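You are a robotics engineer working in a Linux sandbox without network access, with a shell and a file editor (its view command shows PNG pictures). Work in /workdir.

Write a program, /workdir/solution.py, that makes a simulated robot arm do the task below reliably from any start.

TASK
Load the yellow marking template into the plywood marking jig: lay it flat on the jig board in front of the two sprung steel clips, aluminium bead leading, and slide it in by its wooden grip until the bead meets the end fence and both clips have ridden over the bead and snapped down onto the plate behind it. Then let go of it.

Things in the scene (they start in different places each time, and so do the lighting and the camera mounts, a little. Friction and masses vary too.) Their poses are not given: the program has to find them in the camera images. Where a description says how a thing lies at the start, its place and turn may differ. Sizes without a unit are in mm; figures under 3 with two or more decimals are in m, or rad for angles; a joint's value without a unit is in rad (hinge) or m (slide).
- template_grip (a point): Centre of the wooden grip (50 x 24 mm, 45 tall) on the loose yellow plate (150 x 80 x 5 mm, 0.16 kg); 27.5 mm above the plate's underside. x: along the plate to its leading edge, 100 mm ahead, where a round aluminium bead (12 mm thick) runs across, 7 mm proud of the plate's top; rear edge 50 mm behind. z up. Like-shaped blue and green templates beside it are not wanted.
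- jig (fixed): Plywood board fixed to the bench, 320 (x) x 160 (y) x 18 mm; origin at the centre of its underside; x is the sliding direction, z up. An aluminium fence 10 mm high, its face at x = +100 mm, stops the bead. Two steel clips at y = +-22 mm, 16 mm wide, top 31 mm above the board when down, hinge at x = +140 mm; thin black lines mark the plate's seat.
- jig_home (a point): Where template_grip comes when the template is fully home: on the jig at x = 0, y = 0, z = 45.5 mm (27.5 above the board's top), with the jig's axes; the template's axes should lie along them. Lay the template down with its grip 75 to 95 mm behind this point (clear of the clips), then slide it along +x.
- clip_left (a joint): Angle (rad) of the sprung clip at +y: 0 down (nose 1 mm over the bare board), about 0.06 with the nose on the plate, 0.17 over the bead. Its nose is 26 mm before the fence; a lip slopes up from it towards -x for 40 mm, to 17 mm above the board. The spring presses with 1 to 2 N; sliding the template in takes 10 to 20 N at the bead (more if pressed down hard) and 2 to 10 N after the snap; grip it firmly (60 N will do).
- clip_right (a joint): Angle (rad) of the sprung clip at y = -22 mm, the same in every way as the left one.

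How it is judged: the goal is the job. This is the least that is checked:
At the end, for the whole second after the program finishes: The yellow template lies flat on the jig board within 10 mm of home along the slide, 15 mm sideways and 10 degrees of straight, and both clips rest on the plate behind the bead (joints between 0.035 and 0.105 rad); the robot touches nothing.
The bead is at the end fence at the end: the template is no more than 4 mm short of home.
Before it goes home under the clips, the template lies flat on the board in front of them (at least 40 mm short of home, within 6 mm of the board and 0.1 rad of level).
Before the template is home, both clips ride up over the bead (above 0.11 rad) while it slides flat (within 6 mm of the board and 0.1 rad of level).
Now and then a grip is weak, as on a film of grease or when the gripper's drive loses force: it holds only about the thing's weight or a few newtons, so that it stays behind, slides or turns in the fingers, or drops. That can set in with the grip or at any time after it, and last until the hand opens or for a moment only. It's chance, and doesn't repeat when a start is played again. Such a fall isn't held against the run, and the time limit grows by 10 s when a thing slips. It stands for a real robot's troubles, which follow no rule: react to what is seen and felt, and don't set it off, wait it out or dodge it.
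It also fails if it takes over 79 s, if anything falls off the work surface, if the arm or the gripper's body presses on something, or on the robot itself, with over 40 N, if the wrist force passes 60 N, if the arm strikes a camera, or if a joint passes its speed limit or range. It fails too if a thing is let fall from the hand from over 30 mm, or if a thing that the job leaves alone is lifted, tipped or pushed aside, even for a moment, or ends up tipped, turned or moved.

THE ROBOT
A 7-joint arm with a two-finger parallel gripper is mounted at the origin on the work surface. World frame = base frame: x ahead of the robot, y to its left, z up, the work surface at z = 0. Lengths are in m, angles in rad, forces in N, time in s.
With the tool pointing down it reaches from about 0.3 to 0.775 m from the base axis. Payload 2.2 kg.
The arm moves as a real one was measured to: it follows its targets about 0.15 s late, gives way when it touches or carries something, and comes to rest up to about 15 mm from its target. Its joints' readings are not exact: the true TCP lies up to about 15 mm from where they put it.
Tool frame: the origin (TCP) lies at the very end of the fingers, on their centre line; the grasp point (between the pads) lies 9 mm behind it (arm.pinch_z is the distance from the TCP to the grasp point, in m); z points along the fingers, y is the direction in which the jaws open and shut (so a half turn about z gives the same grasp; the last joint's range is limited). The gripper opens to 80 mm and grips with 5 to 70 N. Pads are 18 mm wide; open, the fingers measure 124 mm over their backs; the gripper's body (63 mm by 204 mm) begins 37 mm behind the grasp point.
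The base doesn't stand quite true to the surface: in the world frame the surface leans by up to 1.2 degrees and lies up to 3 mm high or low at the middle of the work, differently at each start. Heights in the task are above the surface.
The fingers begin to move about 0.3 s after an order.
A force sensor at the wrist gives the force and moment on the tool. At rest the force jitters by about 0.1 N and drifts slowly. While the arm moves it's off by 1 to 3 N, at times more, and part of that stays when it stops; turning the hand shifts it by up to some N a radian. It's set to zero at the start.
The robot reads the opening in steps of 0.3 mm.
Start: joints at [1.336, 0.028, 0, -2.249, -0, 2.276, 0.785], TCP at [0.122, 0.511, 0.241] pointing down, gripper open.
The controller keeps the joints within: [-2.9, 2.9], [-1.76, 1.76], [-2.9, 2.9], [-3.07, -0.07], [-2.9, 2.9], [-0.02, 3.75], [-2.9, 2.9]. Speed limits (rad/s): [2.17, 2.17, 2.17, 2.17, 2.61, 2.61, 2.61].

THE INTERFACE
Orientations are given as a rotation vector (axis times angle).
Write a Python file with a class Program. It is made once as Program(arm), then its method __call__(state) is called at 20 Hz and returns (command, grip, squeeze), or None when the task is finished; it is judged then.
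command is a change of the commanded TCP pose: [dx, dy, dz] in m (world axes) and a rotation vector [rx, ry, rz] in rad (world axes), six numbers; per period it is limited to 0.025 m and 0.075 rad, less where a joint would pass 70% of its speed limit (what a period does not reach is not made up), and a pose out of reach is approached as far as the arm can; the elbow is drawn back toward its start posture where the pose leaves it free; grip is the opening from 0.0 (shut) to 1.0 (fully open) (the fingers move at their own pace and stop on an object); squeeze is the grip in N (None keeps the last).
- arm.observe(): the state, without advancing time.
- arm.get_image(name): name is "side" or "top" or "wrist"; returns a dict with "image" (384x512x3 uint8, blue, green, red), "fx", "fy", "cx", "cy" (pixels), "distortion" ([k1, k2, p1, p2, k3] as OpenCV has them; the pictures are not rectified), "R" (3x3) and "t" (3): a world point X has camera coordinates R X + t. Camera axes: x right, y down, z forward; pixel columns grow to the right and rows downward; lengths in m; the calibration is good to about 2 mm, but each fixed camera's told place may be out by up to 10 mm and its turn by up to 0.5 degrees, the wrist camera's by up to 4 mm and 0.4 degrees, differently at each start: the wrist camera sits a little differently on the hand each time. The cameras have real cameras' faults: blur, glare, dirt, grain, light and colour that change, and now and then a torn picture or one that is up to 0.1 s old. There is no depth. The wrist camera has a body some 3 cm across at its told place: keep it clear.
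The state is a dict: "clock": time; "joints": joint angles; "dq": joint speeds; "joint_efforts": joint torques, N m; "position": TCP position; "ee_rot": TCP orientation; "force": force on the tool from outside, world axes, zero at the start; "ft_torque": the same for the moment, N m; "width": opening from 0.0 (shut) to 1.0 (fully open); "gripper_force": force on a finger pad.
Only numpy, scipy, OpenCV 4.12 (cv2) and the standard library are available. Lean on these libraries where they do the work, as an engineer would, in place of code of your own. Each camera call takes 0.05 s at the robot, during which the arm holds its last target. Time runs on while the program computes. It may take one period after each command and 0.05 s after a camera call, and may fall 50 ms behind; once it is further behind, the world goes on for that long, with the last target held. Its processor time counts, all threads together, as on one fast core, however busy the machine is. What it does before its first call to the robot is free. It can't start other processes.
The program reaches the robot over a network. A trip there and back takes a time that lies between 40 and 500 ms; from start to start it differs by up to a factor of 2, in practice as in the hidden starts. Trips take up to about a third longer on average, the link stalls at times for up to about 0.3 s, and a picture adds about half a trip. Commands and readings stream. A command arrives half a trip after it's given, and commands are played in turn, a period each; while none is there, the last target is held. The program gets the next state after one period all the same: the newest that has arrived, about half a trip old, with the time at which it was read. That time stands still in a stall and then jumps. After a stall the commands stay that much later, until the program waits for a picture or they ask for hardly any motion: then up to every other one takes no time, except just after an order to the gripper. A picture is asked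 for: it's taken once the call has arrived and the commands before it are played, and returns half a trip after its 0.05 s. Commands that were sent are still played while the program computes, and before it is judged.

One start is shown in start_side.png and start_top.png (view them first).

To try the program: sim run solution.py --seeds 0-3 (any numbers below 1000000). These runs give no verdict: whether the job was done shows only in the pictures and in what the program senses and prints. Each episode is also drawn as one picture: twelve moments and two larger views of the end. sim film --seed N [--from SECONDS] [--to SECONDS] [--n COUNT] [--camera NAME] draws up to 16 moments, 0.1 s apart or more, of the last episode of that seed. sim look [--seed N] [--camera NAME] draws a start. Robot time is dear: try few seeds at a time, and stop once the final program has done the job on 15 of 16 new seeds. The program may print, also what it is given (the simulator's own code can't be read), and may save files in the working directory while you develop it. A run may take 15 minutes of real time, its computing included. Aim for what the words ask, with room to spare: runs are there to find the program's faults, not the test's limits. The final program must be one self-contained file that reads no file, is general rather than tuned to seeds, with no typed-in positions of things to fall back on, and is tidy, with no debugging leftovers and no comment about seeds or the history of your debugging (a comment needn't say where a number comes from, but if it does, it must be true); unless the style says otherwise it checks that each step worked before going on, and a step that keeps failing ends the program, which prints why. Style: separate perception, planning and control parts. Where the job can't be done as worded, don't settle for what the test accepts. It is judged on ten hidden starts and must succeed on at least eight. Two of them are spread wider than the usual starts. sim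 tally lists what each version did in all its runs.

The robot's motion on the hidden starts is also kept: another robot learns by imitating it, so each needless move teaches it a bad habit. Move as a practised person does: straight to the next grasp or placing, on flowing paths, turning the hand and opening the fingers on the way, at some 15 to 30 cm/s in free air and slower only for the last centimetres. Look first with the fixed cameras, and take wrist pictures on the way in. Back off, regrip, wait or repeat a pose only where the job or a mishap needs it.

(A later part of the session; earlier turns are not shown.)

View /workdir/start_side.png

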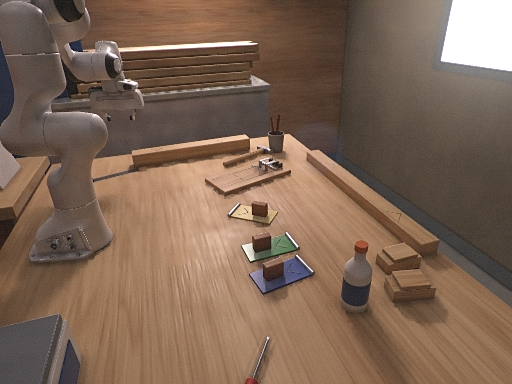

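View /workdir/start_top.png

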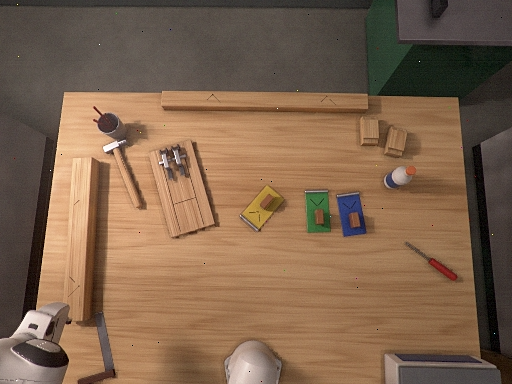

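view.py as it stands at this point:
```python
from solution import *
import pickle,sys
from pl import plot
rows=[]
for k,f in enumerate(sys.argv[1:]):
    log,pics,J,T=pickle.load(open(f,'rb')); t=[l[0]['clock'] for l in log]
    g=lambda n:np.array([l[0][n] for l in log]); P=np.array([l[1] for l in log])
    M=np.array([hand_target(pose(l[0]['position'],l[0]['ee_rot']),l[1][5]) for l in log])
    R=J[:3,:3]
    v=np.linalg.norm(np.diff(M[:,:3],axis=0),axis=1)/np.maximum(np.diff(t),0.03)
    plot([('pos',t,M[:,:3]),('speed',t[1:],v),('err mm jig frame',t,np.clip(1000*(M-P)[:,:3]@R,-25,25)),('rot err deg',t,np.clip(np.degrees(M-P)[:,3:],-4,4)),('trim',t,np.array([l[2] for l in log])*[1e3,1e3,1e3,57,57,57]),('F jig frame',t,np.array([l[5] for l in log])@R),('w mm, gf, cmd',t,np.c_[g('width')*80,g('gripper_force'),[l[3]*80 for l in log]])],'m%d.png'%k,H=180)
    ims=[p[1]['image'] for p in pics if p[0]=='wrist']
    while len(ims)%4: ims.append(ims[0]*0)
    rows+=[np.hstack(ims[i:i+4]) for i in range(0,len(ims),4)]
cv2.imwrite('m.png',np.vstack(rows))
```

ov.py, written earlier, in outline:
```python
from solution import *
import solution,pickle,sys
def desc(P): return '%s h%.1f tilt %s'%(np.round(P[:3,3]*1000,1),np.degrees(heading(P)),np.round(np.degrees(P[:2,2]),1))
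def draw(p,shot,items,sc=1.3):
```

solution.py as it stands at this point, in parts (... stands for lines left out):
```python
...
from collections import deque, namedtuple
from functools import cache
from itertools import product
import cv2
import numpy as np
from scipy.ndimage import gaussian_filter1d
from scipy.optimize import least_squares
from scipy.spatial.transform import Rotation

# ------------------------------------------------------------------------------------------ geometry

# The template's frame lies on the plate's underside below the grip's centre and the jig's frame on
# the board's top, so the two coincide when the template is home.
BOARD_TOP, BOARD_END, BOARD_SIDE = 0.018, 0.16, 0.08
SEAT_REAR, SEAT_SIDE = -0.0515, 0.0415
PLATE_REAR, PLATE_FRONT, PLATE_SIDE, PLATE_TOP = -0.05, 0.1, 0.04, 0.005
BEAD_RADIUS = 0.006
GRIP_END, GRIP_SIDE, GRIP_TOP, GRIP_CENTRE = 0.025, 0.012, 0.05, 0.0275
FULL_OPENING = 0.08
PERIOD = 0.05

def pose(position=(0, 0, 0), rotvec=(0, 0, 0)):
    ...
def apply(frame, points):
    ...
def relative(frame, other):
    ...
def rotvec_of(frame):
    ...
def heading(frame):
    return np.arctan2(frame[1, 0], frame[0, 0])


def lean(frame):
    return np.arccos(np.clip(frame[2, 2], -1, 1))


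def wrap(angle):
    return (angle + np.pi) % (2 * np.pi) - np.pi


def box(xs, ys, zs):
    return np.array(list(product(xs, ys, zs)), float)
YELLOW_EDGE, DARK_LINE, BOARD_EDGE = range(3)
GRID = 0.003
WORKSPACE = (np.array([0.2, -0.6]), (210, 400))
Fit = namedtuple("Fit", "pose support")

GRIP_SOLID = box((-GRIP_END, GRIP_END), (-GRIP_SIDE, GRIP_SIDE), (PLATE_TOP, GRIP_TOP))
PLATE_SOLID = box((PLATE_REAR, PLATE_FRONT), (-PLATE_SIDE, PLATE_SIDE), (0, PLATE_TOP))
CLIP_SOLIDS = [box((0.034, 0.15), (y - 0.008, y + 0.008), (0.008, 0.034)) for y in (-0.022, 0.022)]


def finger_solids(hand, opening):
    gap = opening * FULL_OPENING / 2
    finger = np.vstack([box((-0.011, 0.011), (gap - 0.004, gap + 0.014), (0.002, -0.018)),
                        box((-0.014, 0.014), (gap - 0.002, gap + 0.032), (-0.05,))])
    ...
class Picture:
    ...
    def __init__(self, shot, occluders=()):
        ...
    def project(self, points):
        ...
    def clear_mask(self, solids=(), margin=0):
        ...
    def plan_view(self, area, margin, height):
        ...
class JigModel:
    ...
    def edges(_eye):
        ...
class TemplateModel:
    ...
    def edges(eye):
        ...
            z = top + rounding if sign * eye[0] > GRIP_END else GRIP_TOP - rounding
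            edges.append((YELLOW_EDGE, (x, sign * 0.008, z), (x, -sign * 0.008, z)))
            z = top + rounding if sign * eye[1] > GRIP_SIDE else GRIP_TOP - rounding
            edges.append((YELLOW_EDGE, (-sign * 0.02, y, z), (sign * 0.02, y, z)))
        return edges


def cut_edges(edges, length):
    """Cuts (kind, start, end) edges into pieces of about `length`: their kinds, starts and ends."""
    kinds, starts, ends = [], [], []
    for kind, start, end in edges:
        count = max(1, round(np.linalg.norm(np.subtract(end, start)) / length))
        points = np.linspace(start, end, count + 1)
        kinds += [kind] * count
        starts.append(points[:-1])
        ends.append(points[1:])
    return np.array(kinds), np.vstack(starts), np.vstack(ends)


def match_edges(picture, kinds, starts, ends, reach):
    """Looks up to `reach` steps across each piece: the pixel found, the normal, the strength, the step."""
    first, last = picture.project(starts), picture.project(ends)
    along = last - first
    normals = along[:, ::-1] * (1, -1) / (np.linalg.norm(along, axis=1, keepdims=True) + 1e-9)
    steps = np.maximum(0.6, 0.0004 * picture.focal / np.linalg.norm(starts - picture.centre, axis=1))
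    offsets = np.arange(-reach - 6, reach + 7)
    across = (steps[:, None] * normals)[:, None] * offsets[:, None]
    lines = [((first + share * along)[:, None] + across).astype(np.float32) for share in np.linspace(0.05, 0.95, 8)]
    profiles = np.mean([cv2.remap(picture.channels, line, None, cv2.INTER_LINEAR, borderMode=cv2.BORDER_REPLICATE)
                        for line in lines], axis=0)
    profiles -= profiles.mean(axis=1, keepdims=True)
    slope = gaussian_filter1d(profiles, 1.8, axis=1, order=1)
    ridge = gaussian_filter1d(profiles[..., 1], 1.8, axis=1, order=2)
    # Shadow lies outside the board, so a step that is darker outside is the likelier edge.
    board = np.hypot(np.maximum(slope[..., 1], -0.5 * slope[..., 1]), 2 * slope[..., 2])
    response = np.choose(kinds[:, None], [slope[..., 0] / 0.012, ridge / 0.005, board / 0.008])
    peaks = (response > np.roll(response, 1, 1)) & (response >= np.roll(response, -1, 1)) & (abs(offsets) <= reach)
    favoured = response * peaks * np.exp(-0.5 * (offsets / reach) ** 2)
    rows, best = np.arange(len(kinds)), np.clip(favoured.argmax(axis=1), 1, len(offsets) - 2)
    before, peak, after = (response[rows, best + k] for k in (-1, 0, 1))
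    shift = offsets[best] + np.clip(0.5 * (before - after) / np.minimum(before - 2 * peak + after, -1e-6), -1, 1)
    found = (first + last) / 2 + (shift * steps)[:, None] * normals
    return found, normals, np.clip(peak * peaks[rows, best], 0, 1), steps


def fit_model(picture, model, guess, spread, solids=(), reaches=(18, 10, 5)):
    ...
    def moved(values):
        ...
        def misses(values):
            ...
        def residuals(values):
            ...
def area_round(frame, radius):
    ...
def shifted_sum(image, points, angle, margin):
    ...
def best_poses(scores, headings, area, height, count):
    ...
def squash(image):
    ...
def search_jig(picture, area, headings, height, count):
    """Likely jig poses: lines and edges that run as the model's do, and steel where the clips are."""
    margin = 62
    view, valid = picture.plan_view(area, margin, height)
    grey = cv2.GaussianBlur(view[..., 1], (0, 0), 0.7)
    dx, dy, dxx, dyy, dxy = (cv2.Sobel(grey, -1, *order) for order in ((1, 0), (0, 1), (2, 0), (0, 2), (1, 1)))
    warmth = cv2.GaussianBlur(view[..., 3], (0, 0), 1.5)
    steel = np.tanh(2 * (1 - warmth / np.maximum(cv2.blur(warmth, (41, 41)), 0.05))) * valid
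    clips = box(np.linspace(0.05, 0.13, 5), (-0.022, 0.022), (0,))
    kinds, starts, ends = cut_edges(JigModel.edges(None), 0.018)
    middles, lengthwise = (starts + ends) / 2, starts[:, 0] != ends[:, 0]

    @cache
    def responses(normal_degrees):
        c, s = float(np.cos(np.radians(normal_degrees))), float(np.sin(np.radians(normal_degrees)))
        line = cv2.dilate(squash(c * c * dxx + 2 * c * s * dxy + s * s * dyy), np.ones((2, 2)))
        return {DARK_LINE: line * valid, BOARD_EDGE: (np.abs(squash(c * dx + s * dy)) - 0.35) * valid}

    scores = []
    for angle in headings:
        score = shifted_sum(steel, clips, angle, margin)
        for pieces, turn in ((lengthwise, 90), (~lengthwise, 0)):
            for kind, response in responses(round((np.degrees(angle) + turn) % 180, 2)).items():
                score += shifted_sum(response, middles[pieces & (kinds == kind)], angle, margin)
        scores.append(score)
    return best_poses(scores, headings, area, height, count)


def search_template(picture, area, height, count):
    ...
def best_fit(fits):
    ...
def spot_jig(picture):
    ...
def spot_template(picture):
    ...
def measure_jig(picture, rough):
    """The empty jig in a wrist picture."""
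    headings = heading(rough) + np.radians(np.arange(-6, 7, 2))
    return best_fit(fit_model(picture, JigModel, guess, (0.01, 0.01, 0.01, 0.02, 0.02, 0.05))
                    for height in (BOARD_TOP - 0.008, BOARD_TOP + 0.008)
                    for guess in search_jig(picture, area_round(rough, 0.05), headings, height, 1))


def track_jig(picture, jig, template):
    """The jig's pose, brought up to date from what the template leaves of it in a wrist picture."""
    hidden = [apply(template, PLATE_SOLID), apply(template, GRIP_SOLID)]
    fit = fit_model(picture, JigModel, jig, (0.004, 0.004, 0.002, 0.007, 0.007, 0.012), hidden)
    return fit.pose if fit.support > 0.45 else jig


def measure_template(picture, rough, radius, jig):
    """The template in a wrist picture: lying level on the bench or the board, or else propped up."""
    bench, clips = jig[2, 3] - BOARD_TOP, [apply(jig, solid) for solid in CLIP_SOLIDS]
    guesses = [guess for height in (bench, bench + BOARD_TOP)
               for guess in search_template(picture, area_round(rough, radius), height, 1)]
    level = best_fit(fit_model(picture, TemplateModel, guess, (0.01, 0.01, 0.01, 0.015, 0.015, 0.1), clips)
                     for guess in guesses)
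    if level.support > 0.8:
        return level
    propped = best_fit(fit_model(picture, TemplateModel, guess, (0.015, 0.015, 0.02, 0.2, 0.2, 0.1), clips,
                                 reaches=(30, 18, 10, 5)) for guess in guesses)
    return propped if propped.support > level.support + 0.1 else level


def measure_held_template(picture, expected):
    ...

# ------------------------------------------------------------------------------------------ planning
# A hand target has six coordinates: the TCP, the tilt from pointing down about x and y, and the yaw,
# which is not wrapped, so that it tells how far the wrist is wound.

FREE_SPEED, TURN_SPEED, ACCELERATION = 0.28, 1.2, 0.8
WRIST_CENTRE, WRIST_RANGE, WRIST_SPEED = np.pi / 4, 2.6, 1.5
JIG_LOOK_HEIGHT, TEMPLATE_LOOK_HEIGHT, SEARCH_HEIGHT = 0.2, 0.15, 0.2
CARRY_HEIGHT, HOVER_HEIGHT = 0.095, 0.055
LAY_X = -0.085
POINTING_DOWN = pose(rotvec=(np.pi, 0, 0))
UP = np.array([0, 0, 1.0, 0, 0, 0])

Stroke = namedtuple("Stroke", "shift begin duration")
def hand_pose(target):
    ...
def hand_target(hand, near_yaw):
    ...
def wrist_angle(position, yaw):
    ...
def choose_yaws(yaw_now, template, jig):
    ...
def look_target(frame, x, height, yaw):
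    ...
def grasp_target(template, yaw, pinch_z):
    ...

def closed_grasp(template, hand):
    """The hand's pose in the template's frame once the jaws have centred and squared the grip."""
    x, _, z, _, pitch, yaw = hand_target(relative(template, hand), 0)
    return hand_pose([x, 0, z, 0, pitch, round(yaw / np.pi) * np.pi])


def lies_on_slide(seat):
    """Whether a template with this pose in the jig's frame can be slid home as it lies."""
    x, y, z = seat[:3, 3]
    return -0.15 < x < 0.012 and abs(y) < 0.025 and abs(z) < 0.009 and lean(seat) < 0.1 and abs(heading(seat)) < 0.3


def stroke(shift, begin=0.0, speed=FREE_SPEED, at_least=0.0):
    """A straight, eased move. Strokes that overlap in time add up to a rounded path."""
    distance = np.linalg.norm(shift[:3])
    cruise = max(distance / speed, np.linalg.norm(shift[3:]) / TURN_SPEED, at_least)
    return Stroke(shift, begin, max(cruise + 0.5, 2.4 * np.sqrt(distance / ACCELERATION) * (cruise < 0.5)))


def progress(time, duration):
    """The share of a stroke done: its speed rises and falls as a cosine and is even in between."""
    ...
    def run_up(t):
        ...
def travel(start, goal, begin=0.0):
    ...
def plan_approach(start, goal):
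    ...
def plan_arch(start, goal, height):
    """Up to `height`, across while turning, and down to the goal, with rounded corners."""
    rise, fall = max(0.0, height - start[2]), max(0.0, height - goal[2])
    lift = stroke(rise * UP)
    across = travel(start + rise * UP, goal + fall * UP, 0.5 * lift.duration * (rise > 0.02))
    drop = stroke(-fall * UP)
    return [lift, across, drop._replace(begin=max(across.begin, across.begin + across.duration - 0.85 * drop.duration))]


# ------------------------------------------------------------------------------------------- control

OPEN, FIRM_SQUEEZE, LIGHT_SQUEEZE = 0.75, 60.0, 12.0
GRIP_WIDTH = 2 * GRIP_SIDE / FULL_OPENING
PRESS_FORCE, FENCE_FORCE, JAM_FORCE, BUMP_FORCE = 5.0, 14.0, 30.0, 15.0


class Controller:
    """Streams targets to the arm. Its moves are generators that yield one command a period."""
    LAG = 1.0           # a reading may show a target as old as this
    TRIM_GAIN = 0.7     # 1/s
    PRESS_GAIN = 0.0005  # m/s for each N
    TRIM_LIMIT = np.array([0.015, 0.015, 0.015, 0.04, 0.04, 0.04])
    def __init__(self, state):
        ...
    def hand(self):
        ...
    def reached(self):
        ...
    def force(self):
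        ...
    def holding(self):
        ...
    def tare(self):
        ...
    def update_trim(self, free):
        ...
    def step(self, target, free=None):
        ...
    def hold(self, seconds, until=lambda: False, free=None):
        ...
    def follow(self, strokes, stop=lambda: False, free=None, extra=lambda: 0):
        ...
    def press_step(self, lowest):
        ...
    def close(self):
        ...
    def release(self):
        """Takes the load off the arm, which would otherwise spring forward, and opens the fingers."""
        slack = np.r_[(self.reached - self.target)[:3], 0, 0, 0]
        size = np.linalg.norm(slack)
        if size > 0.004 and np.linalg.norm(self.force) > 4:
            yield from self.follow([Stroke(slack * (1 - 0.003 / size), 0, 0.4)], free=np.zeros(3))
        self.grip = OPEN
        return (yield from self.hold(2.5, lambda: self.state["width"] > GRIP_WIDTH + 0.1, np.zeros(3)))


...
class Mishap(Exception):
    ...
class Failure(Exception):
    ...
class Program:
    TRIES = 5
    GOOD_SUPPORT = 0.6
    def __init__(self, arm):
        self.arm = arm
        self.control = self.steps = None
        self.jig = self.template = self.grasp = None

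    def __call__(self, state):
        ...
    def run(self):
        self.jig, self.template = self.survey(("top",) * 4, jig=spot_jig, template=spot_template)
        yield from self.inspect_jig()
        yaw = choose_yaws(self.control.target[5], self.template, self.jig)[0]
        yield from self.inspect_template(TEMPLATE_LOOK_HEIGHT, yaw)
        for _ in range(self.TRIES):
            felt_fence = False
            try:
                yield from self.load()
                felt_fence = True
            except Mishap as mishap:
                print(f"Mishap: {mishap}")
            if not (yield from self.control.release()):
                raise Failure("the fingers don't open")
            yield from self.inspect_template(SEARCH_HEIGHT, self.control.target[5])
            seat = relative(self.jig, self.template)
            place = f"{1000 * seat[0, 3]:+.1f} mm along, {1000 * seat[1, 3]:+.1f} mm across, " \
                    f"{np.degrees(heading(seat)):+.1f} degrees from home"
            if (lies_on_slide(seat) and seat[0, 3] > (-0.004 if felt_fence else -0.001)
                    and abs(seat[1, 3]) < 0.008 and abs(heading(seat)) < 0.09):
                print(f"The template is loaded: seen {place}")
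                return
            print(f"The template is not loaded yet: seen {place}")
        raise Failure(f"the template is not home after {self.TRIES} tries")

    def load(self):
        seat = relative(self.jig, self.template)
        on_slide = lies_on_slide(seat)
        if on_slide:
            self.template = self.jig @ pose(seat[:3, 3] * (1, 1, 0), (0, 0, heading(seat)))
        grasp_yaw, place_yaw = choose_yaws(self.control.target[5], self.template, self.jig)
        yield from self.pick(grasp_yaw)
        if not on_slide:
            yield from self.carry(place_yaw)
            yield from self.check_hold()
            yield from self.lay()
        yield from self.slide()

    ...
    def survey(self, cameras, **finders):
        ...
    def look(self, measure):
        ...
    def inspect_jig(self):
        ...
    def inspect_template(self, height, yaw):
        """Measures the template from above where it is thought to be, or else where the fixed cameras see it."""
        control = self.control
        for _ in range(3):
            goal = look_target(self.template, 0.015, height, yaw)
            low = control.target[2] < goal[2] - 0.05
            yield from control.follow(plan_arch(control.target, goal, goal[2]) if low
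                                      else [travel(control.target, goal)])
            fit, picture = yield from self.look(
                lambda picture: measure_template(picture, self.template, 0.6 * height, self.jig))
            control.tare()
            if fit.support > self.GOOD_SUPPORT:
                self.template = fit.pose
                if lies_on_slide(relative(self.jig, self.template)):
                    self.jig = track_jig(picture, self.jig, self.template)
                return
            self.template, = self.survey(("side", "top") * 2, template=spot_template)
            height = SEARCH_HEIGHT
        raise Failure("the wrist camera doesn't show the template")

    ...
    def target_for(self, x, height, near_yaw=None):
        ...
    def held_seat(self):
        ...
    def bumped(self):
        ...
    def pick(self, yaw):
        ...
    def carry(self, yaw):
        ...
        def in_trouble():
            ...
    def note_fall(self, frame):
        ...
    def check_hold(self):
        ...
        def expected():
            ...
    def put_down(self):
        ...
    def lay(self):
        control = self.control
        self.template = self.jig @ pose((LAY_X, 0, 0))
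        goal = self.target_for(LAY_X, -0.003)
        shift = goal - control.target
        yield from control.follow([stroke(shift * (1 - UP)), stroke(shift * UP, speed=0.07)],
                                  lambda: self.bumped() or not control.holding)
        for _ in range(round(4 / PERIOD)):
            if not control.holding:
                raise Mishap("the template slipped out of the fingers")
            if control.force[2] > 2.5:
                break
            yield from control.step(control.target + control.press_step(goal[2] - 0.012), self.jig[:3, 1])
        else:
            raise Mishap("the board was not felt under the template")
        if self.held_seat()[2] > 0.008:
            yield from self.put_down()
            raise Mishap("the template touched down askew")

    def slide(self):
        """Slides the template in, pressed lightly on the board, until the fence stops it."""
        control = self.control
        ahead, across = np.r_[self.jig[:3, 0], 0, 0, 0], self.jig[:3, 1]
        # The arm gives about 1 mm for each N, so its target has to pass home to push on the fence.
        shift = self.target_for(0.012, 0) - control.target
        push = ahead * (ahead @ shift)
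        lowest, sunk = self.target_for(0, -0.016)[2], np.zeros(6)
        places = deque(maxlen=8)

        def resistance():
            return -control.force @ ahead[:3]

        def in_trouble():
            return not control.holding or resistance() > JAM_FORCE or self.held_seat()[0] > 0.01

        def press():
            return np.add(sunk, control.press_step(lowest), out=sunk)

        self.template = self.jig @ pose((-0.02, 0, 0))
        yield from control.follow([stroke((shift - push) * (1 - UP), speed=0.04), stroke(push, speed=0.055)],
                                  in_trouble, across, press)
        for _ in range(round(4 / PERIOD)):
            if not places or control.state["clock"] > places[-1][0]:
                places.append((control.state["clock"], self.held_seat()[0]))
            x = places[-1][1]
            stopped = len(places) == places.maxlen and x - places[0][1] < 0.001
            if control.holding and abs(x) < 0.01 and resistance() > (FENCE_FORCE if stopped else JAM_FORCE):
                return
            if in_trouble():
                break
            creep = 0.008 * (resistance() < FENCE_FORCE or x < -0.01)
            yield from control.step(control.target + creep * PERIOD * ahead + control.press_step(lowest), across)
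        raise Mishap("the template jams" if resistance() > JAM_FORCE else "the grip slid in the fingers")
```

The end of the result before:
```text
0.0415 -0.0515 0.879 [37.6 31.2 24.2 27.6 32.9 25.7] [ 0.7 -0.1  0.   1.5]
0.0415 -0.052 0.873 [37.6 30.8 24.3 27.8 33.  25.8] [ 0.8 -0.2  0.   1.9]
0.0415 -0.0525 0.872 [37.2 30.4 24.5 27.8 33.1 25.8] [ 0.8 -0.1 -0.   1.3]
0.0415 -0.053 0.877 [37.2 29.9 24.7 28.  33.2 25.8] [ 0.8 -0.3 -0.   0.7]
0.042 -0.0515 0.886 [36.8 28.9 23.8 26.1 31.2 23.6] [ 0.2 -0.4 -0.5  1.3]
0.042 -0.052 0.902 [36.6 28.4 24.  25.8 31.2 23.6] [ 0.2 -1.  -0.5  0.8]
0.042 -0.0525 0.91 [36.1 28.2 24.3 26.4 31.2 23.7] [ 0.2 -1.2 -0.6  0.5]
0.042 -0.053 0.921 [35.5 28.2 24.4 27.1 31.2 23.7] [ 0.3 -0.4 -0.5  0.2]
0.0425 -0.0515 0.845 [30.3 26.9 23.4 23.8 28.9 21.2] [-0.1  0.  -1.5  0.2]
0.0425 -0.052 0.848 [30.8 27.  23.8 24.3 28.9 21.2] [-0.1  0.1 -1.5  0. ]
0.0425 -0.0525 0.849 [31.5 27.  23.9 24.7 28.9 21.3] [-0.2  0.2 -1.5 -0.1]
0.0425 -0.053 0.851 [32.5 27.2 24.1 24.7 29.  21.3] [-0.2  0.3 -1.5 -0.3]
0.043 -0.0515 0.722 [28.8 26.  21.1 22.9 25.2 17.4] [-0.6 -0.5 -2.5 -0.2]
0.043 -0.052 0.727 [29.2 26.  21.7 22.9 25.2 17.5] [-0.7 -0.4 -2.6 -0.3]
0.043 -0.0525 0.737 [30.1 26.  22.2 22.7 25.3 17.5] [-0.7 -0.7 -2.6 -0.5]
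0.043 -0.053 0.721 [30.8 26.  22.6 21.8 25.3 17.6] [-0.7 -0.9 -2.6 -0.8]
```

```bash
cd /workdir; python3 - <<'E'
import cv2,numpy as np
ims=[cv2.resize(cv2.imread('pics/'+f)[675:1075,220:440],None,fx=2.6,fy=2.6,interpolation=cv2.INTER_CUBIC) for f in['film_22_2.png','film_22_0.png','film_22_3.png']]
cv2.imwrite('m.png',np.hstack(ims))
E
python3 view.py logs/14691_7027.pkl >/dev/null; cp m0.png m1.png; python3 - <<'E'
import cv2,numpy as np
ims=[cv2.resize(cv2.imread('/workdir/pics/'+f)[675:1075,220:440],None,fx=2.6,fy=2.6,interpolation=cv2.INTER_CUBIC) for f in['film_22_2.png','film_22_0.png','film_22_3.png']]
cv2.imwrite('/workdir/m.png',np.hstack(ims))
E
```

View /workdir/m.png

View /workdir/m1.png

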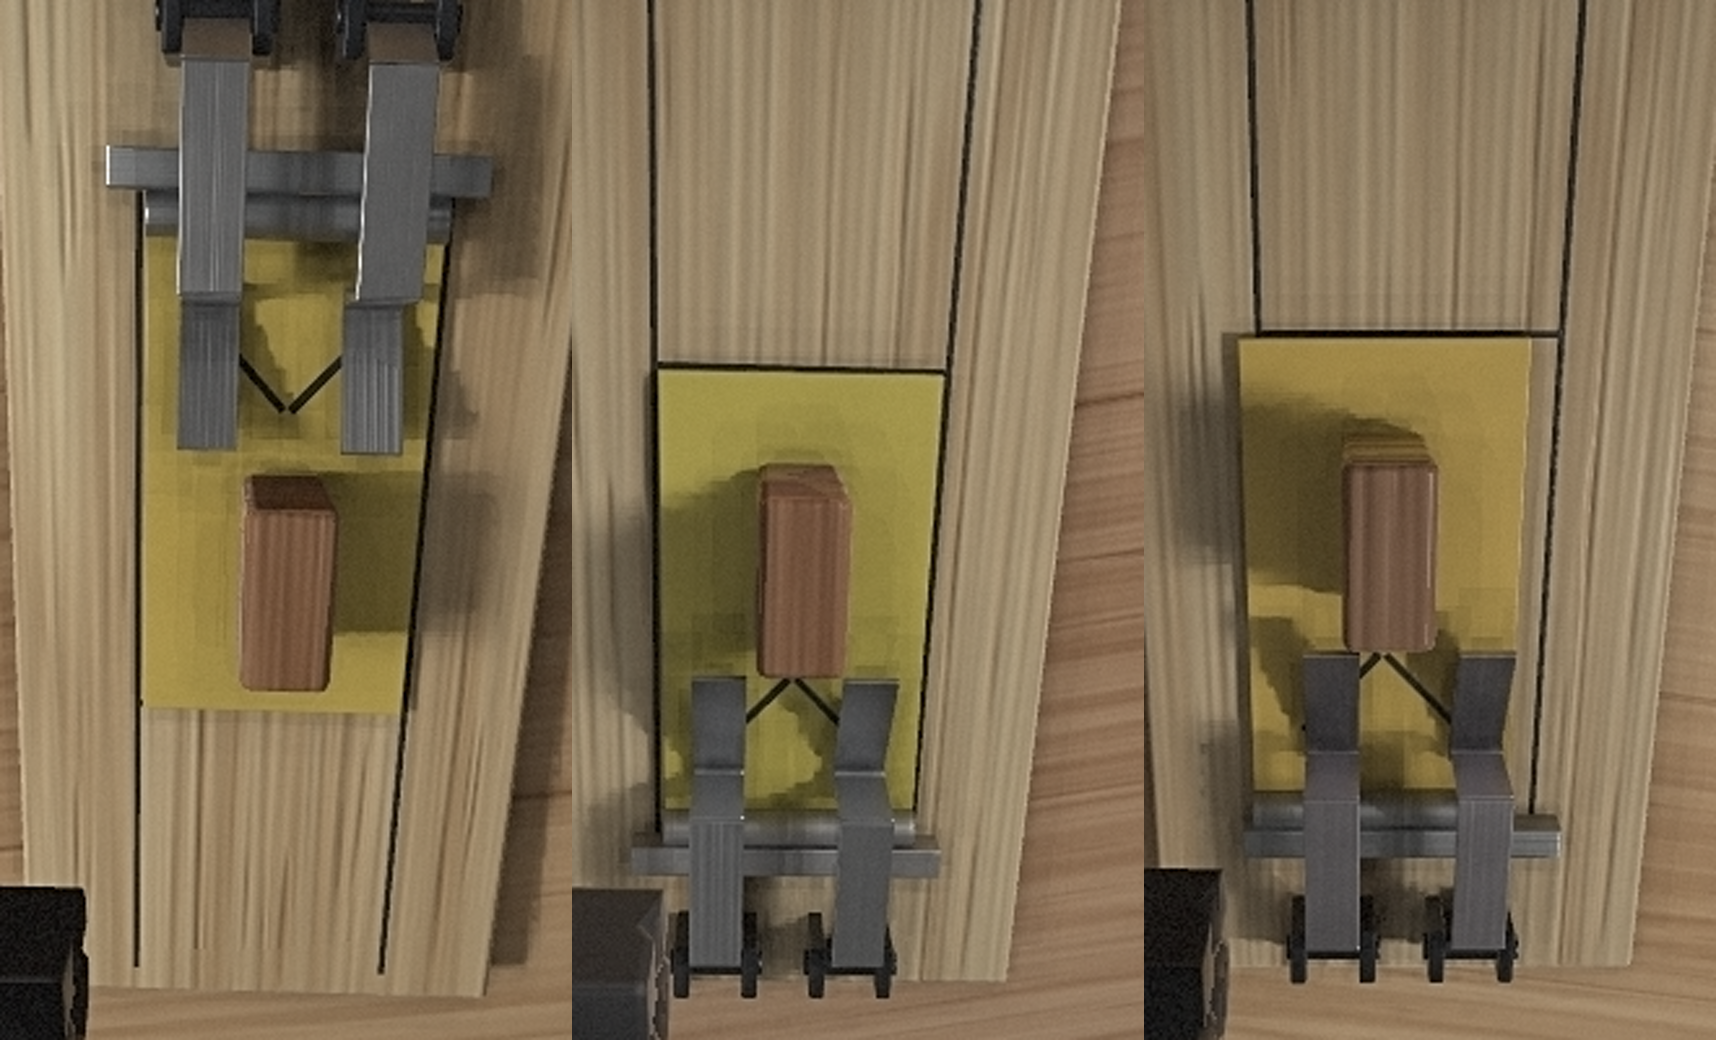

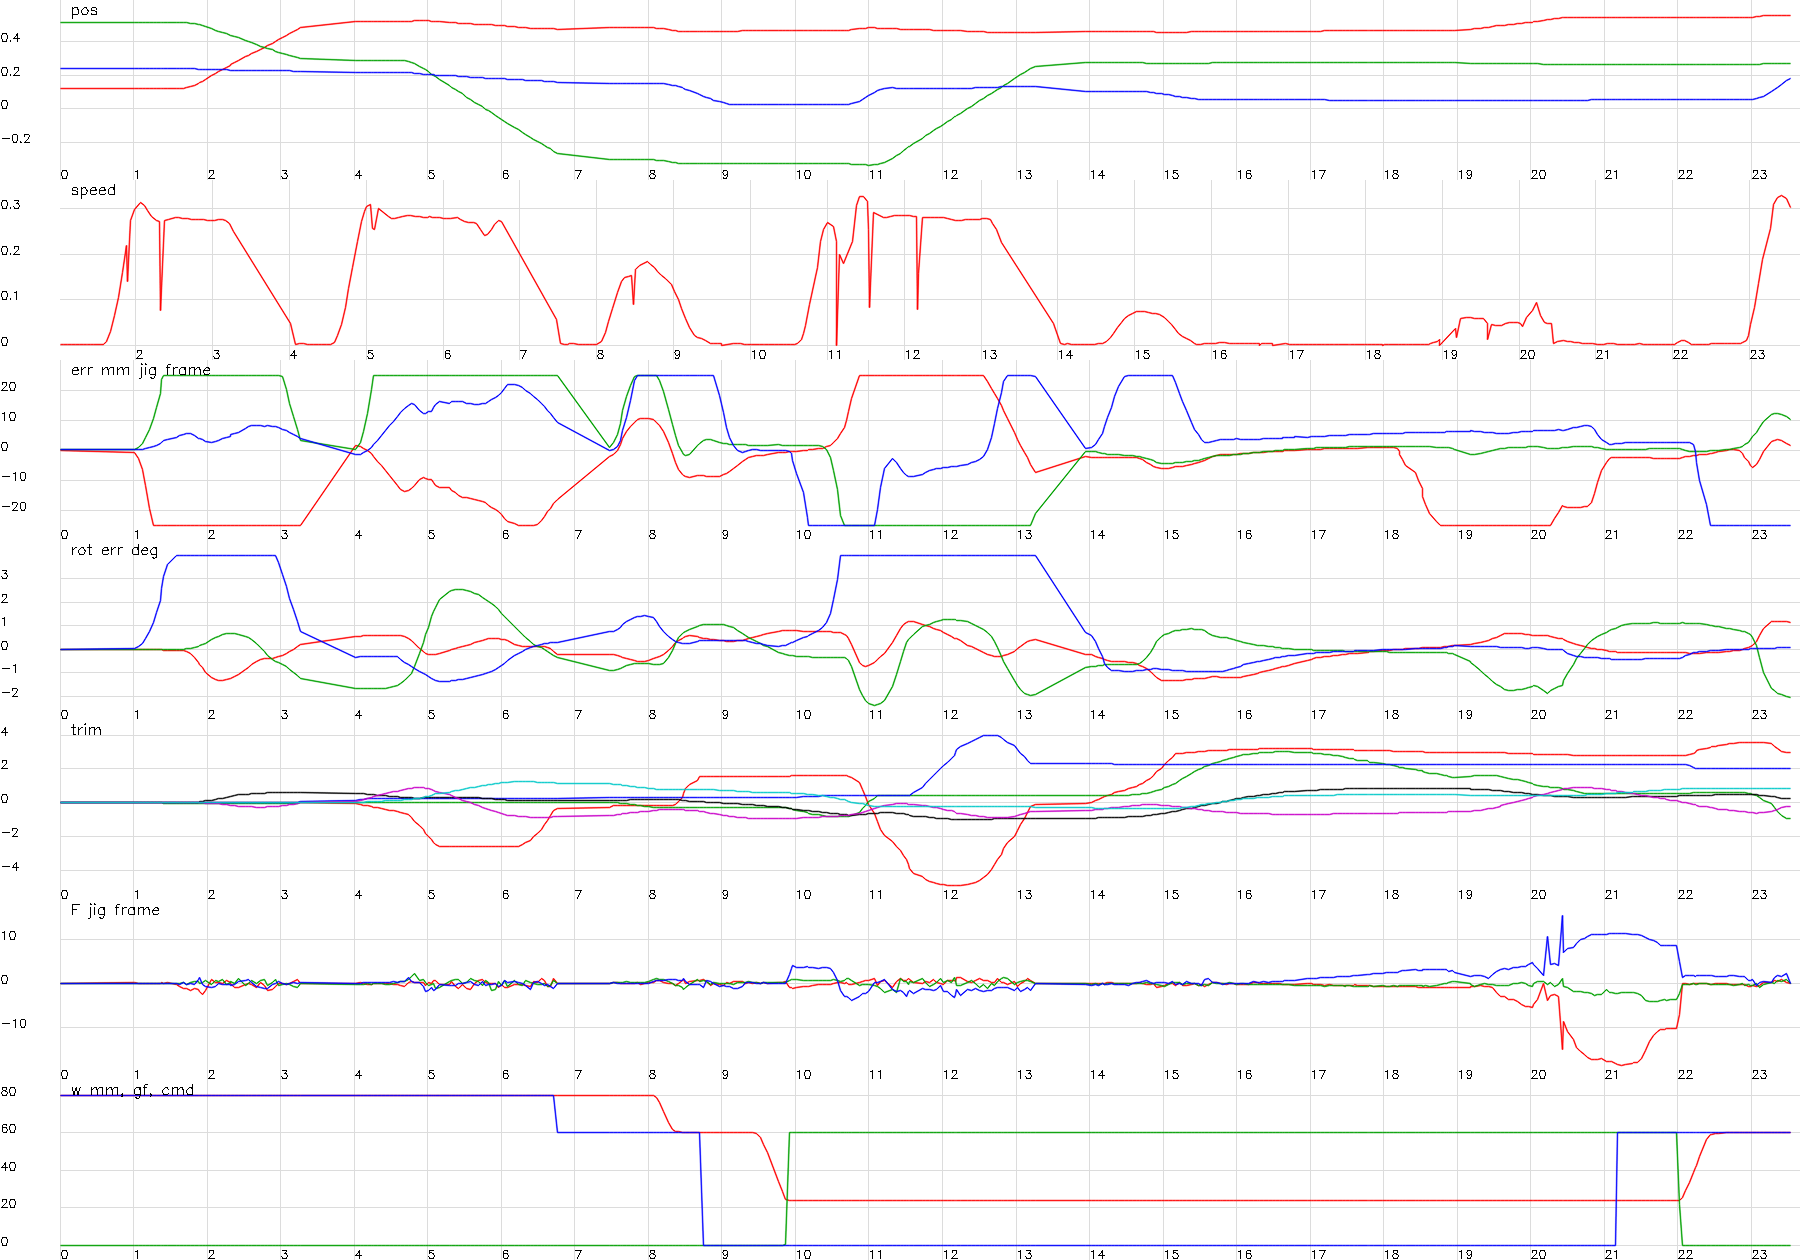

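```bash
cd /workdir; python3 - <<'E'
s=open('solution.py').read()
def rep(a,b):
    global s
    assert s.count(a)==1,(s.count(a),a); s=s.replace(a,b)
rep("SEAT_REAR, SEAT_SIDE = -0.0515, 0.0415","SEAT_REAR, SEAT_SIDE = -0.052, 0.042\nCLIP_YS, CLIP_SIDE = (-0.022, 0.022), 0.008\nLIP_TIP, LIP_FOOT = (0.034, 0.024), (0.066, 0.009)  # x and z of a lip when its clip rests on the plate")
rep("(y - 0.008, y + 0.008), (0.008, 0.034)) for y in (-0.022, 0.022)]","(y - CLIP_SIDE, y + CLIP_SIDE), (0.008, 0.034)) for y in CLIP_YS]")
rep("box(np.linspace(0.05, 0.13, 5), (-0.022, 0.022), (0,))","box(np.linspace(0.05, 0.13, 5), CLIP_YS, (0,))")
rep('''def cut_edges(''','''class LipModel:
    """The lips of the two clips against the yellow plate that lies under them."""
    solids = []

    @staticmethod
    def edges(_eye):
        (x, z), (foot_x, foot_z), edges = LIP_TIP, LIP_FOOT, []
        for y in CLIP_YS:
            left, right = y + CLIP_SIDE, y - CLIP_SIDE
            edges += [(YELLOW_EDGE, (x, y - 0.006, z), (x, y, z)), (YELLOW_EDGE, (x, y, z), (x, y + 0.006, z)),
                      (YELLOW_EDGE, (x, left, z), (foot_x, left, foot_z)),
                      (YELLOW_EDGE, (foot_x, right, foot_z), (x, right, z))]
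        return edges


def cut_edges(''')
rep("    found = (first + last) / 2 + (shift * steps)[:, None] * normals\n","    # Blur spreads the yellow about a pixel past its edge.\n    found = (first + last) / 2 + (shift * steps + 0.9 * (kinds == YELLOW_EDGE))[:, None] * normals\n")
rep("(0.01, 0.01, 0.01, 0.02, 0.02, 0.05)","(0.01, 0.01, 0.01, 0.007, 0.007, 0.05)")
rep("(0.004, 0.004, 0.002, 0.007, 0.007, 0.012)","(0.004, 0.004, 0.003, 0.004, 0.004, 0.012)")
rep('''def measure_template(''','''def measure_seat(picture, template, jig):
    """The template's pose in the jig's frame; near home its place along the slide is read off the clips' lips."""
    seat = relative(jig, template)
    if seat[0, 3] > -0.015:
        guess = template @ np.linalg.inv(pose(seat[:3, 3] * (1, 1, 0), (0, 0, heading(seat))))
        lips = fit_model(picture, LipModel, guess, (0.006, 0.002, 1e-4, 1e-4, 1e-4, 0.003), reaches=(14, 8, 5))
        if lips.support > 0.5:
            seat[0, 3] = relative(lips.pose, template)[0, 3]
    return seat


def measure_template(''')
open('solution.py','w').write(s)
E
cat > cal.py <<'E'
from ov import *
import glob
row=[]
for f in sys.argv[1:]:
    L=load(f); print(f)
    for p,shot,h,ph,j,t,g in L:
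        if ph=='inspect_template' and g is not None:
            fit=measure_template(p,t,0.12,j); J=track_jig(p,j,fit.pose); seat=relative(J,fit.pose)
            guess = fit.pose @ np.linalg.inv(pose(seat[:3, 3] * (1, 1, 0), (0, 0, heading(seat))))
            lips = fit_model(p, LipModel, guess, (0.006, 0.002, 1e-4, 1e-4, 1e-4, 0.003), reaches=(14, 8, 5))
            print('  T',round(fit.support,2),desc(seat),'lips',desc(relative(lips.pose,fit.pose)),round(lips.support,2))
            if len(row)<40 and (not row or last!=f):
                im=draw(p,shot,[(LipModel,lips.pose,(255,0,0)),(TemplateModel,fit.pose,(0,160,0))],3); c=(p.project(apply(fit.pose,(0.03,0,0)))*3).astype(int)
                row.append(cv2.getRectSubPix(im,(450,700),tuple(map(float,c)))); last=f
while len(row)%4: row.append(row[0]*0)
cv2.imwrite('m.png',np.vstack([np.hstack(row[i:i+4]) for i in range(0,len(row),4)]))
E
python3 cal.py logs/*.pkl
```

View /workdir/m.png

```text
logs/14691_7023.pkl
  T 0.94 [-1.  -0.2  3.4] h0.3 tilt [0.1 1.5] lips [ 0.2 -0.  -0. ] h0.3 tilt [ 0. -0.] 0.88
logs/14691_7027.pkl
  T 0.92 [-4.3 -0.5  0.7] h-0.4 tilt [-1.1 -1.1] lips [ 1.6  0.8 -0. ] h-0.4 tilt [ 0. -0.] 0.62
logs/14734_7029.pkl
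  T 0.87 [-5.9  2.3  3.5] h-0.3 tilt [ 0.9 -0.2] lips [-0.9  3.6 -0. ] h-0.3 tilt [0. 0.] 0.81
  T 0.89 [-4.8  0.1  2.7] h0.3 tilt [ 0.8 -0.1] lips [-0.8  0.4 -0. ] h0.3 tilt [0. 0.] 0.81
  T 0.84 [-5.3 -3.4  3.7] h1.3 tilt [ 0.8 -0.3] lips [-0.8 -3.3 -0. ] h1.4 tilt [0. 0.] 0.94
  T 0.84 [-5.5 -6.   2. ] h1.0 tilt [ 0.6 -0.1] lips [-1.4 -5.5 -0. ] h1.0 tilt [ 0. -0.] 0.81
  T 0.84 [-5.  -7.5  3.1] h0.2 tilt [ 0.8 -0.2] lips [-0.5 -6.5 -0. ] h0.2 tilt [0. 0.] 0.87
logs/14735_7025.pkl
  T 0.93 [-6.3  0.3  4.5] h0.1 tilt [-1.2  0.4] lips [1.  0.8 0. ] h0.1 tilt [ 0. -0.] 0.62
  T 0.85 [-6.5 -4.7 -0.8] h1.0 tilt [-1.4  0.4] lips [-0.8 -4.1 -0. ] h1.0 tilt [ 0. -0.] 0.62
  T 0.91 [-6.1 -8.  -0.8] h-0.0 tilt [-1.4  0.7] lips [-0.5 -7.2 -0. ] h-0.1 tilt [ 0. -0.] 0.56
  T 0.88 [ -6.4 -11.   -0.1] h-0.2 tilt [-1.6 -0.4] lips [ -0.6 -10.3  -0. ] h-0.2 tilt [ 0. -0.] 0.57
  T 0.85 [-5.8 -9.  -0.3] h-0.2 tilt [-1.9  0.2] lips [-0.5 -8.2 -0. ] h-0.2 tilt [ 0. -0.] 0.56
```

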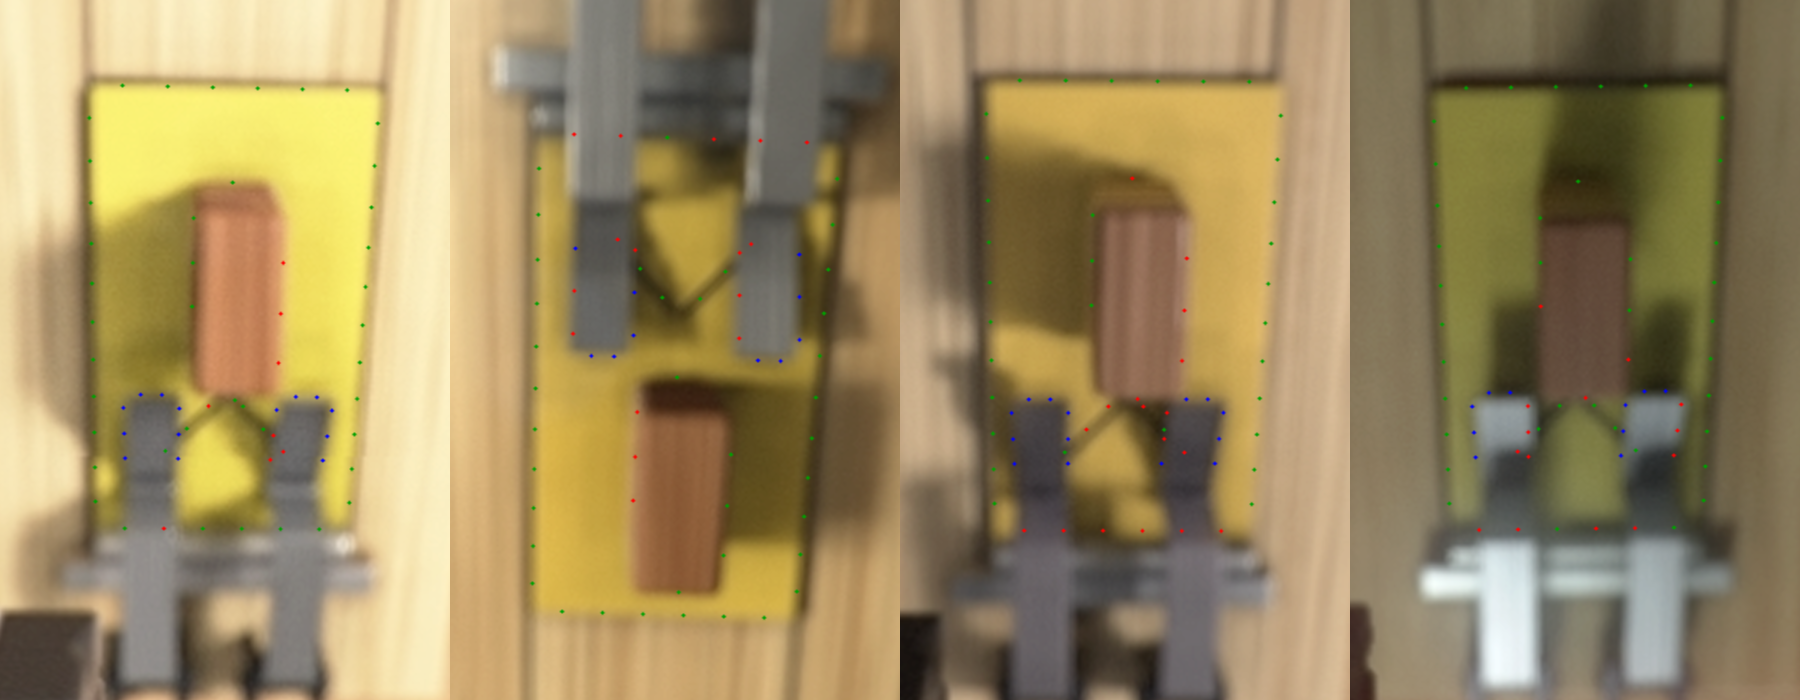

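```bash
cd /workdir; python3 - <<'E'
s=open('solution.py').read()
def rep(a,b):
    global s
    assert s.count(a)==1,(s.count(a),a); s=s.replace(a,b)
rep("(0.006, 0.002, 1e-4, 1e-4, 1e-4, 0.003), reaches=(14, 8, 5))\n        if lips.support > 0.5:","(0.01, 0.002, 1e-4, 1e-4, 1e-4, 0.003), reaches=(24, 10, 5))\n        if lips.support > 0.3:")
rep("LIP_TIP, LIP_FOOT = (0.034, 0.024), (0.066, 0.009)  # x and z of a lip when its clip rests on the plate","LIP_TIP, LIP_MIDDLE = (0.034, 0.024), (0.056, 0.014)  # x and z when the clip rests on the plate")
rep("(x, z), (foot_x, foot_z), edges = LIP_TIP, LIP_FOOT, []","(x, z), (far_x, far_z), edges = LIP_TIP, LIP_MIDDLE, []")
s=s.replace("foot_x","far_x").replace("foot_z","far_z")
rep("    TRIM_LIMIT = np.array([0.015, 0.015, 0.015, 0.04, 0.04, 0.04])","    # The tilt is left alone: its error is the wrist's friction, which changes sign with each reversal.\n    TRIM_LIMIT = np.array([0.015, 0.015, 0.015, 0, 0, 0.04])")
rep("Stroke(slack * (1 - 0.003 / size), 0, 0.4)","Stroke(slack * (1 - 0.002 / size), 0, 0.25)")
# inspection returns the picture; seat measured there
rep("        self.jig = self.template = self.grasp = None","        self.jig = self.template = self.grasp = self.seat = None")
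rep("""                if lies_on_slide(relative(self.jig, self.template)):
                    self.jig = track_jig(picture, self.jig, self.template)
                return""","""                self.seat = relative(self.jig, self.template)
                if lies_on_slide(self.seat, 0.02):
                    self.jig = track_jig(picture, self.jig, self.template)
                    self.seat = measure_seat(picture, self.template, self.jig)
                return""")
rep('''def lies_on_slide(seat):
    """Whether a template with this pose in the jig's frame can be slid home as it lies."""
    x, y, z = seat[:3, 3]
    return -0.15 < x < 0.012 and abs(y) < 0.025 and abs(z) < 0.009 and lean(seat) < 0.1 and abs(heading(seat)) < 0.3
''','''def lies_on_slide(seat):
    """Whether a template with this pose in the jig's frame can be slid home as it lies."""
    x, y, z = seat[:3, 3]
    return -0.15 < x < 0.015 and abs(y) < 0.025 and abs(z) < 0.012 and lean(seat) < 0.1 and abs(heading(seat)) < 0.3


def is_home(seat, felt_fence):
    return (lies_on_slide(seat) and seat[0, 3] > (-0.0035 if felt_fence else -0.001)
            and abs(seat[1, 3]) < 0.01 and abs(heading(seat)) < 0.1)
''')
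rep("lies_on_slide(self.seat, 0.02)","lies_on_slide(self.seat)")
rep("""            yield from self.inspect_template(SEARCH_HEIGHT, self.control.target[5])
            seat = relative(self.jig, self.template)
            place = f"{1000 * seat[0, 3]:+.1f} mm along, {1000 * seat[1, 3]:+.1f} mm across, " \\
                    f"{np.degrees(heading(seat)):+.1f} degrees from home"
            if (lies_on_slide(seat) and seat[0, 3] > (-0.004 if felt_fence else -0.001)
                    and abs(seat[1, 3]) < 0.008 and abs(heading(seat)) < 0.09):
""","""            yield from self.inspect_template(LOOK_HEIGHT if felt_fence else SEARCH_HEIGHT, self.control.target[5])
            place = (f"{1000 * self.seat[0, 3]:+.1f} mm along, {1000 * self.seat[1, 3]:+.1f} mm across and "
                     f"{np.degrees(heading(self.seat)):+.1f} degrees from home")
            if is_home(self.seat, felt_fence):
""")
s=s.replace("TEMPLATE_LOOK_HEIGHT","LOOK_HEIGHT")
rep("""        seat = relative(self.jig, self.template)
        on_slide = lies_on_slide(seat)
        if on_slide:
            self.template = self.jig @ pose(seat[:3, 3] * (1, 1, 0), (0, 0, heading(seat)))
""","""        on_slide = lies_on_slide(self.seat)
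        if on_slide:
            self.jig = self.template @ np.linalg.inv(self.seat)
            self.template = self.jig @ flattened(self.seat)
""")
rep("template @ np.linalg.inv(pose(seat[:3, 3] * (1, 1, 0), (0, 0, heading(seat))))","template @ np.linalg.inv(flattened(seat))")
rep("def wrap(angle):","def flattened(frame):\n    return pose(frame[:3, 3] * (1, 1, 0), (0, 0, heading(frame)))\n\n\ndef wrap(angle):")
rep("goal = self.target_for(LAY_X, -0.003)","goal = self.target_for(LAY_X, -0.005)")
rep("""            if control.force[2] > 2.5:
                break
            yield from control.step(control.target + control.press_step(goal[2] - 0.012), self.jig[:3, 1])
""","""            if control.force[2] > TOUCH_FORCE:
                break
            sink = 0.007 * PERIOD * (control.target[2] > goal[2] - 0.018)
            yield from control.step(control.target - sink * UP, self.jig[:3, 1])
""")
rep("PRESS_FORCE, FENCE_FORCE, JAM_FORCE, BUMP_FORCE = 5.0, 14.0, 30.0, 15.0","TOUCH_FORCE, PRESS_FORCE, FENCE_FORCE, JAM_FORCE, BUMP_FORCE = 2.0, 5.0, 14.0, 30.0, 15.0")
rep("""        shift = self.target_for(0.012, 0) - control.target
""","""        # The wrist's drag would lift the bead, so the hand is tipped forward a little.
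        shift = self.target_for(0.012, 0) - control.target + np.r_[0, 0, 0, 0.01 * across[:2], 0]
""")
rep("self.target_for(0, -0.016)[2]","self.target_for(0, -0.02)[2]")
rep("places = deque(maxlen=8)","places = deque(maxlen=6)")
rep("x - places[0][1] < 0.001","x - places[0][1] < 0.0008")
rep("if control.holding and abs(x) < 0.01 and resistance() > (FENCE_FORCE if stopped else JAM_FORCE):\n                return","near_home = -0.013 < x < 0.01\n            if control.holding and near_home and resistance() > (FENCE_FORCE if stopped else JAM_FORCE):\n                self.template = self.jig\n                return")
rep("(resistance() < FENCE_FORCE or x < -0.01)","(resistance() < FENCE_FORCE or not near_home)")
rep("self.template = self.jig @ pose((-0.02, 0, 0))","self.template = self.jig @ pose((-0.04, 0, 0))")
open('solution.py','w').write(s)
E
mkdir -p old; mv logs/* old/; cat solution.py wrap.txt > dev.py; sim run dev.py --seeds 4-9 | grep -v drawn
```

```text
seed 4: ran (20.22 s, 0.68 s of it while the program computed)
  peaks (forces smoothed over 0.04 s; joint_speed as a share of its limit): {'wrist_N': 17.9, 'joint_speed': 0.26}
  printed:
       fit [618.  182.9  24.6] [-9.6  0.1] 1.0
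    inspect_jig        0.0-  4.3 F [0.1 0.2 0. ] 
       fit [535.3 -76.8   8.8] [-9.1  0.7] 0.93
    inspect_template   4.3-  6.5 F [0. 0. 0.] 
    pick               6.5-  8.9 F [-0.7 -0.2  0.8] hand in template [-2.4  0.  18.7 -0.1  0.6  0.4]
    carry              8.9- 10.9 F [ 0.5  0.6 -0.9] 
       fit [528.6 197.1  71.6] [-9.2  0.6] 0.95
    check_hold        10.9- 11.7 F [0. 0. 0.] seat [-90.5  -0.3  49. ]
    lay               11.7- 13.2 F [-1.7  0.2  5.4] seat [-90.6  -3.    0.3]
    slide             13.2- 15.8 F [-14.4   1.2   9.9] seat [-2.8  0.  -0.4]
       fit [618.4 182.2  24.8] [-9.8  0.4] 0.83
    inspect_template  16.8- 18.7 F [0. 0. 0.] 
    The template is loaded: seen +1.0 mm along, -0.4 mm across and -0.0 degrees from home
    logs/14968_10709.pkl
seed 5: ran (21.35 s, 0.64 s of it while the program computed)
  peaks (forces smoothed over 0.04 s; joint_speed as a share of its limit): {'wrist_N': 20.44, 'joint_speed': 0.29}
  printed:
       fit [618.2 180.   28.3] [-3.   0.1] 0.76
    inspect_jig        0.0-  4.3 F [ 0.2 -0.1  0.3] 
       fit [546.2 -80.3   4.8] [-100.4    1.2] 0.92
    inspect_template   4.3-  6.8 F [0. 0. 0.] 
    pick               6.8-  9.2 F [-0.2  0.5  0.1] hand in template [-6.00e-01 -2.00e+00  1.81e+01 -9.00e-01  1.00e-01 -1.80e+02]
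    carry              9.2- 11.7 F [ 0.1 -0.5 -1.3] 
       fit [521.  185.3  79.5] [-3.9  0.6] 0.93
    check_hold        11.7- 12.6 F [0. 0. 0.] seat [-93.1   1.   56.5]
    lay               12.6- 14.1 F [-1.7  0.1  2.9] seat [-90.4  -3.4   5.8]
    slide             14.1- 16.7 F [-14.2   0.3  10.4] seat [-2.9  1.1  4.2]
       fit [613.4 178.6  29.4] [-2.8  0.5] 0.91
    inspect_template  17.9- 19.8 F [0. 0. 0.] 
    The template is loaded: seen +0.4 mm along, -0.3 mm across and -0.2 degrees from home
    logs/14970_10710.pkl
seed 6: ran (25.48 s, 0.68 s of it while the program computed)
  peaks (forces smoothed over 0.04 s; joint_speed as a share of its limit): {'wrist_N': 20.48, 'joint_speed': 0.63}
  printed:
       fit [528.5 203.3  34.4] [0.3 0.1] 0.71
    inspect_jig        0.0-  4.1 F [-0.1 -0.1 -0.3] 
       fit [ 586.7 -331.6   12.9] [118.9   1.5] 0.91
    inspect_template   4.1-  7.6 F [0. 0. 0.] 
    pick               7.6- 10.2 F [-0.1  0.6  0.4] hand in template [ 3.6  1.1 18.2  0.1 -1.3  1.1]
    carry             10.2- 13.3 F [ 0.9 -1.1 -2.1] 
       fit [439.3 201.   89. ] [-0.4  0.3] 0.88
    check_hold        13.3- 14.3 F [0. 0. 0.] seat [-89.3  -1.8  54.5]
    lay               14.3- 17.0 F [-0.5 -0.5  2.1] seat [-87.6  -0.2  -3.2]
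    slide             17.0- 20.3 F [-14.3  -0.8   9.5] seat [-0.5 -0.  -4.6]
       fit [529.  202.   34.7] [0.3 0.6] 0.9
    inspect_template  21.7- 23.9 F [0. 0. 0.] 
    The template is loaded: seen +1.3 mm along, -1.1 mm across and -0.0 degrees from home
    logs/14975_10712.pkl
seed 7: ran (21.73 s, 1.11 s of it while the program computed)
  peaks (forces smoothed over 0.04 s; joint_speed as a share of its limit): {'wrist_N': 17.79, 'joint_speed': 0.54}
  printed:
       fit [547. 224.  29.] [-4.7  0.2] 0.76
    inspect_jig        0.0-  4.1 F [-0.2 -0.2 -0. ] 
       fit [ 497.6 -259.6    6.9] [61.8  0.6] 0.89
    inspect_template   4.1-  7.2 F [0. 0. 0.] 
    pick               7.2-  9.7 F [-0.4  0.2  0. ] hand in template [ 2.   0.  18.9  0.9 -0.4  0.4]
    carry              9.7- 12.5 F [-1.1 -0.8 -2.2] 
       fit [455.2 229.5  79.9] [-4.3  0.8] 0.94
    check_hold        12.5- 13.3 F [0. 0. 0.] seat [-90.9  -5.1  52. ]
    lay               13.3- 14.8 F [-2.4 -0.7  6.5] seat [-89.   -1.6   2.9]
    slide             14.8- 17.4 F [-15.4   0.   10.8] seat [-1.2  0.2  3.1]
       fit [549.  227.2  33.2] [-4.9  0.7] 0.86
    inspect_template  18.4- 20.1 F [0. 0. 0.] 
    The template is loaded: seen +2.0 mm along, +0.5 mm across and -0.3 degrees from home
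    logs/14971_10713.pkl
seed 8: ran (24.54 s, 0.6 s of it while the program computed)
  peaks (forces smoothed over 0.04 s; joint_speed as a share of its limit): {'wrist_N': 19.59, 'joint_speed': 0.44}
  printed:
       fit [574.8 289.3  26.9] [14.3  0.2] 0.94
    inspect_jig        0.0-  4.3 F [ 0.5 -0.   0. ] 
       fit [ 371.4 -263.4    7.4] [-56.    1.4] 0.94
    inspect_template   4.3-  7.9 F [0. 0. 0.] 
    pick               7.9- 10.6 F [-0.4  0.2  0.6] hand in template [ -3.   -0.7  17.5  -0.3   1.4 180. ]
    carry             10.6- 13.5 F [ 1.5 -1.3 -1.8] 
       fit [490.3 267.4  77.8] [13.8  0.7] 1.0
    check_hold        13.5- 14.6 F [0. 0. 0.] seat [-89.2  -1.1  53.7]
    lay               14.6- 16.4 F [-4.2 -2.8 14.1] seat [-90.6  -2.2  -0.7]
    slide             16.4- 19.4 F [-13.4  -4.5   9.2] seat [-3.1  0.2  0.1]
       fit [575.4 289.3  30.1] [14.2  1.2] 0.97
    inspect_template  20.8- 22.9 F [0. 0. 0.] 
    The template is loaded: seen +0.7 mm along, -0.4 mm across and -0.4 degrees from home
    logs/14997_11475.pkl
seed 9: ran (21.47 s, 0.69 s of it while the program computed)
  peaks (forces smoothed over 0.04 s; joint_speed as a share of its limit): {'wrist_N': 18.16, 'joint_speed': 0.35}
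  printed:
       fit [561.5 160.9  23.3] [14.2  0.4] 0.8
    inspect_jig        0.0-  3.9 F [-0.  -0.1 -0.2] 
       fit [504.9 -51.1   7.8] [-92.8   1.3] 0.89
    inspect_template   3.9-  6.0 F [0. 0. 0.] 
    pick               6.0-  8.4 F [ 0.1 -0.3 -1. ] hand in template [ -0.9  -1.9  18.5  -0.9   0.3 179.9]
    carry              8.4- 11.1 F [-0.9  1.2 -2.1] 
       fit [470.1 141.7  76.6] [13.2  1.1] 0.93
    check_hold        11.1- 11.8 F [0. 0. 0.] seat [-91.4   2.8  54.2]
    lay               11.8- 13.3 F [-1.  -0.7  2. ] seat [-91.5   0.7   4.9]
    slide             13.3- 16.3 F [-13.5  -3.6   9.8] seat [ 0.4 -0.8  3.1]
       fit [559.2 156.8  25.9] [15.   0.5] 0.67
       fit [559.2 156.8  25.1] [14.8  0.4] 0.68
    inspect_template  17.4- 19.8 F [0. 0. 0.] 
    The template is loaded: seen +0.4 mm along, -3.9 mm across and +0.8 degrees from home
    logs/14998_11532.pkl
6 run
```

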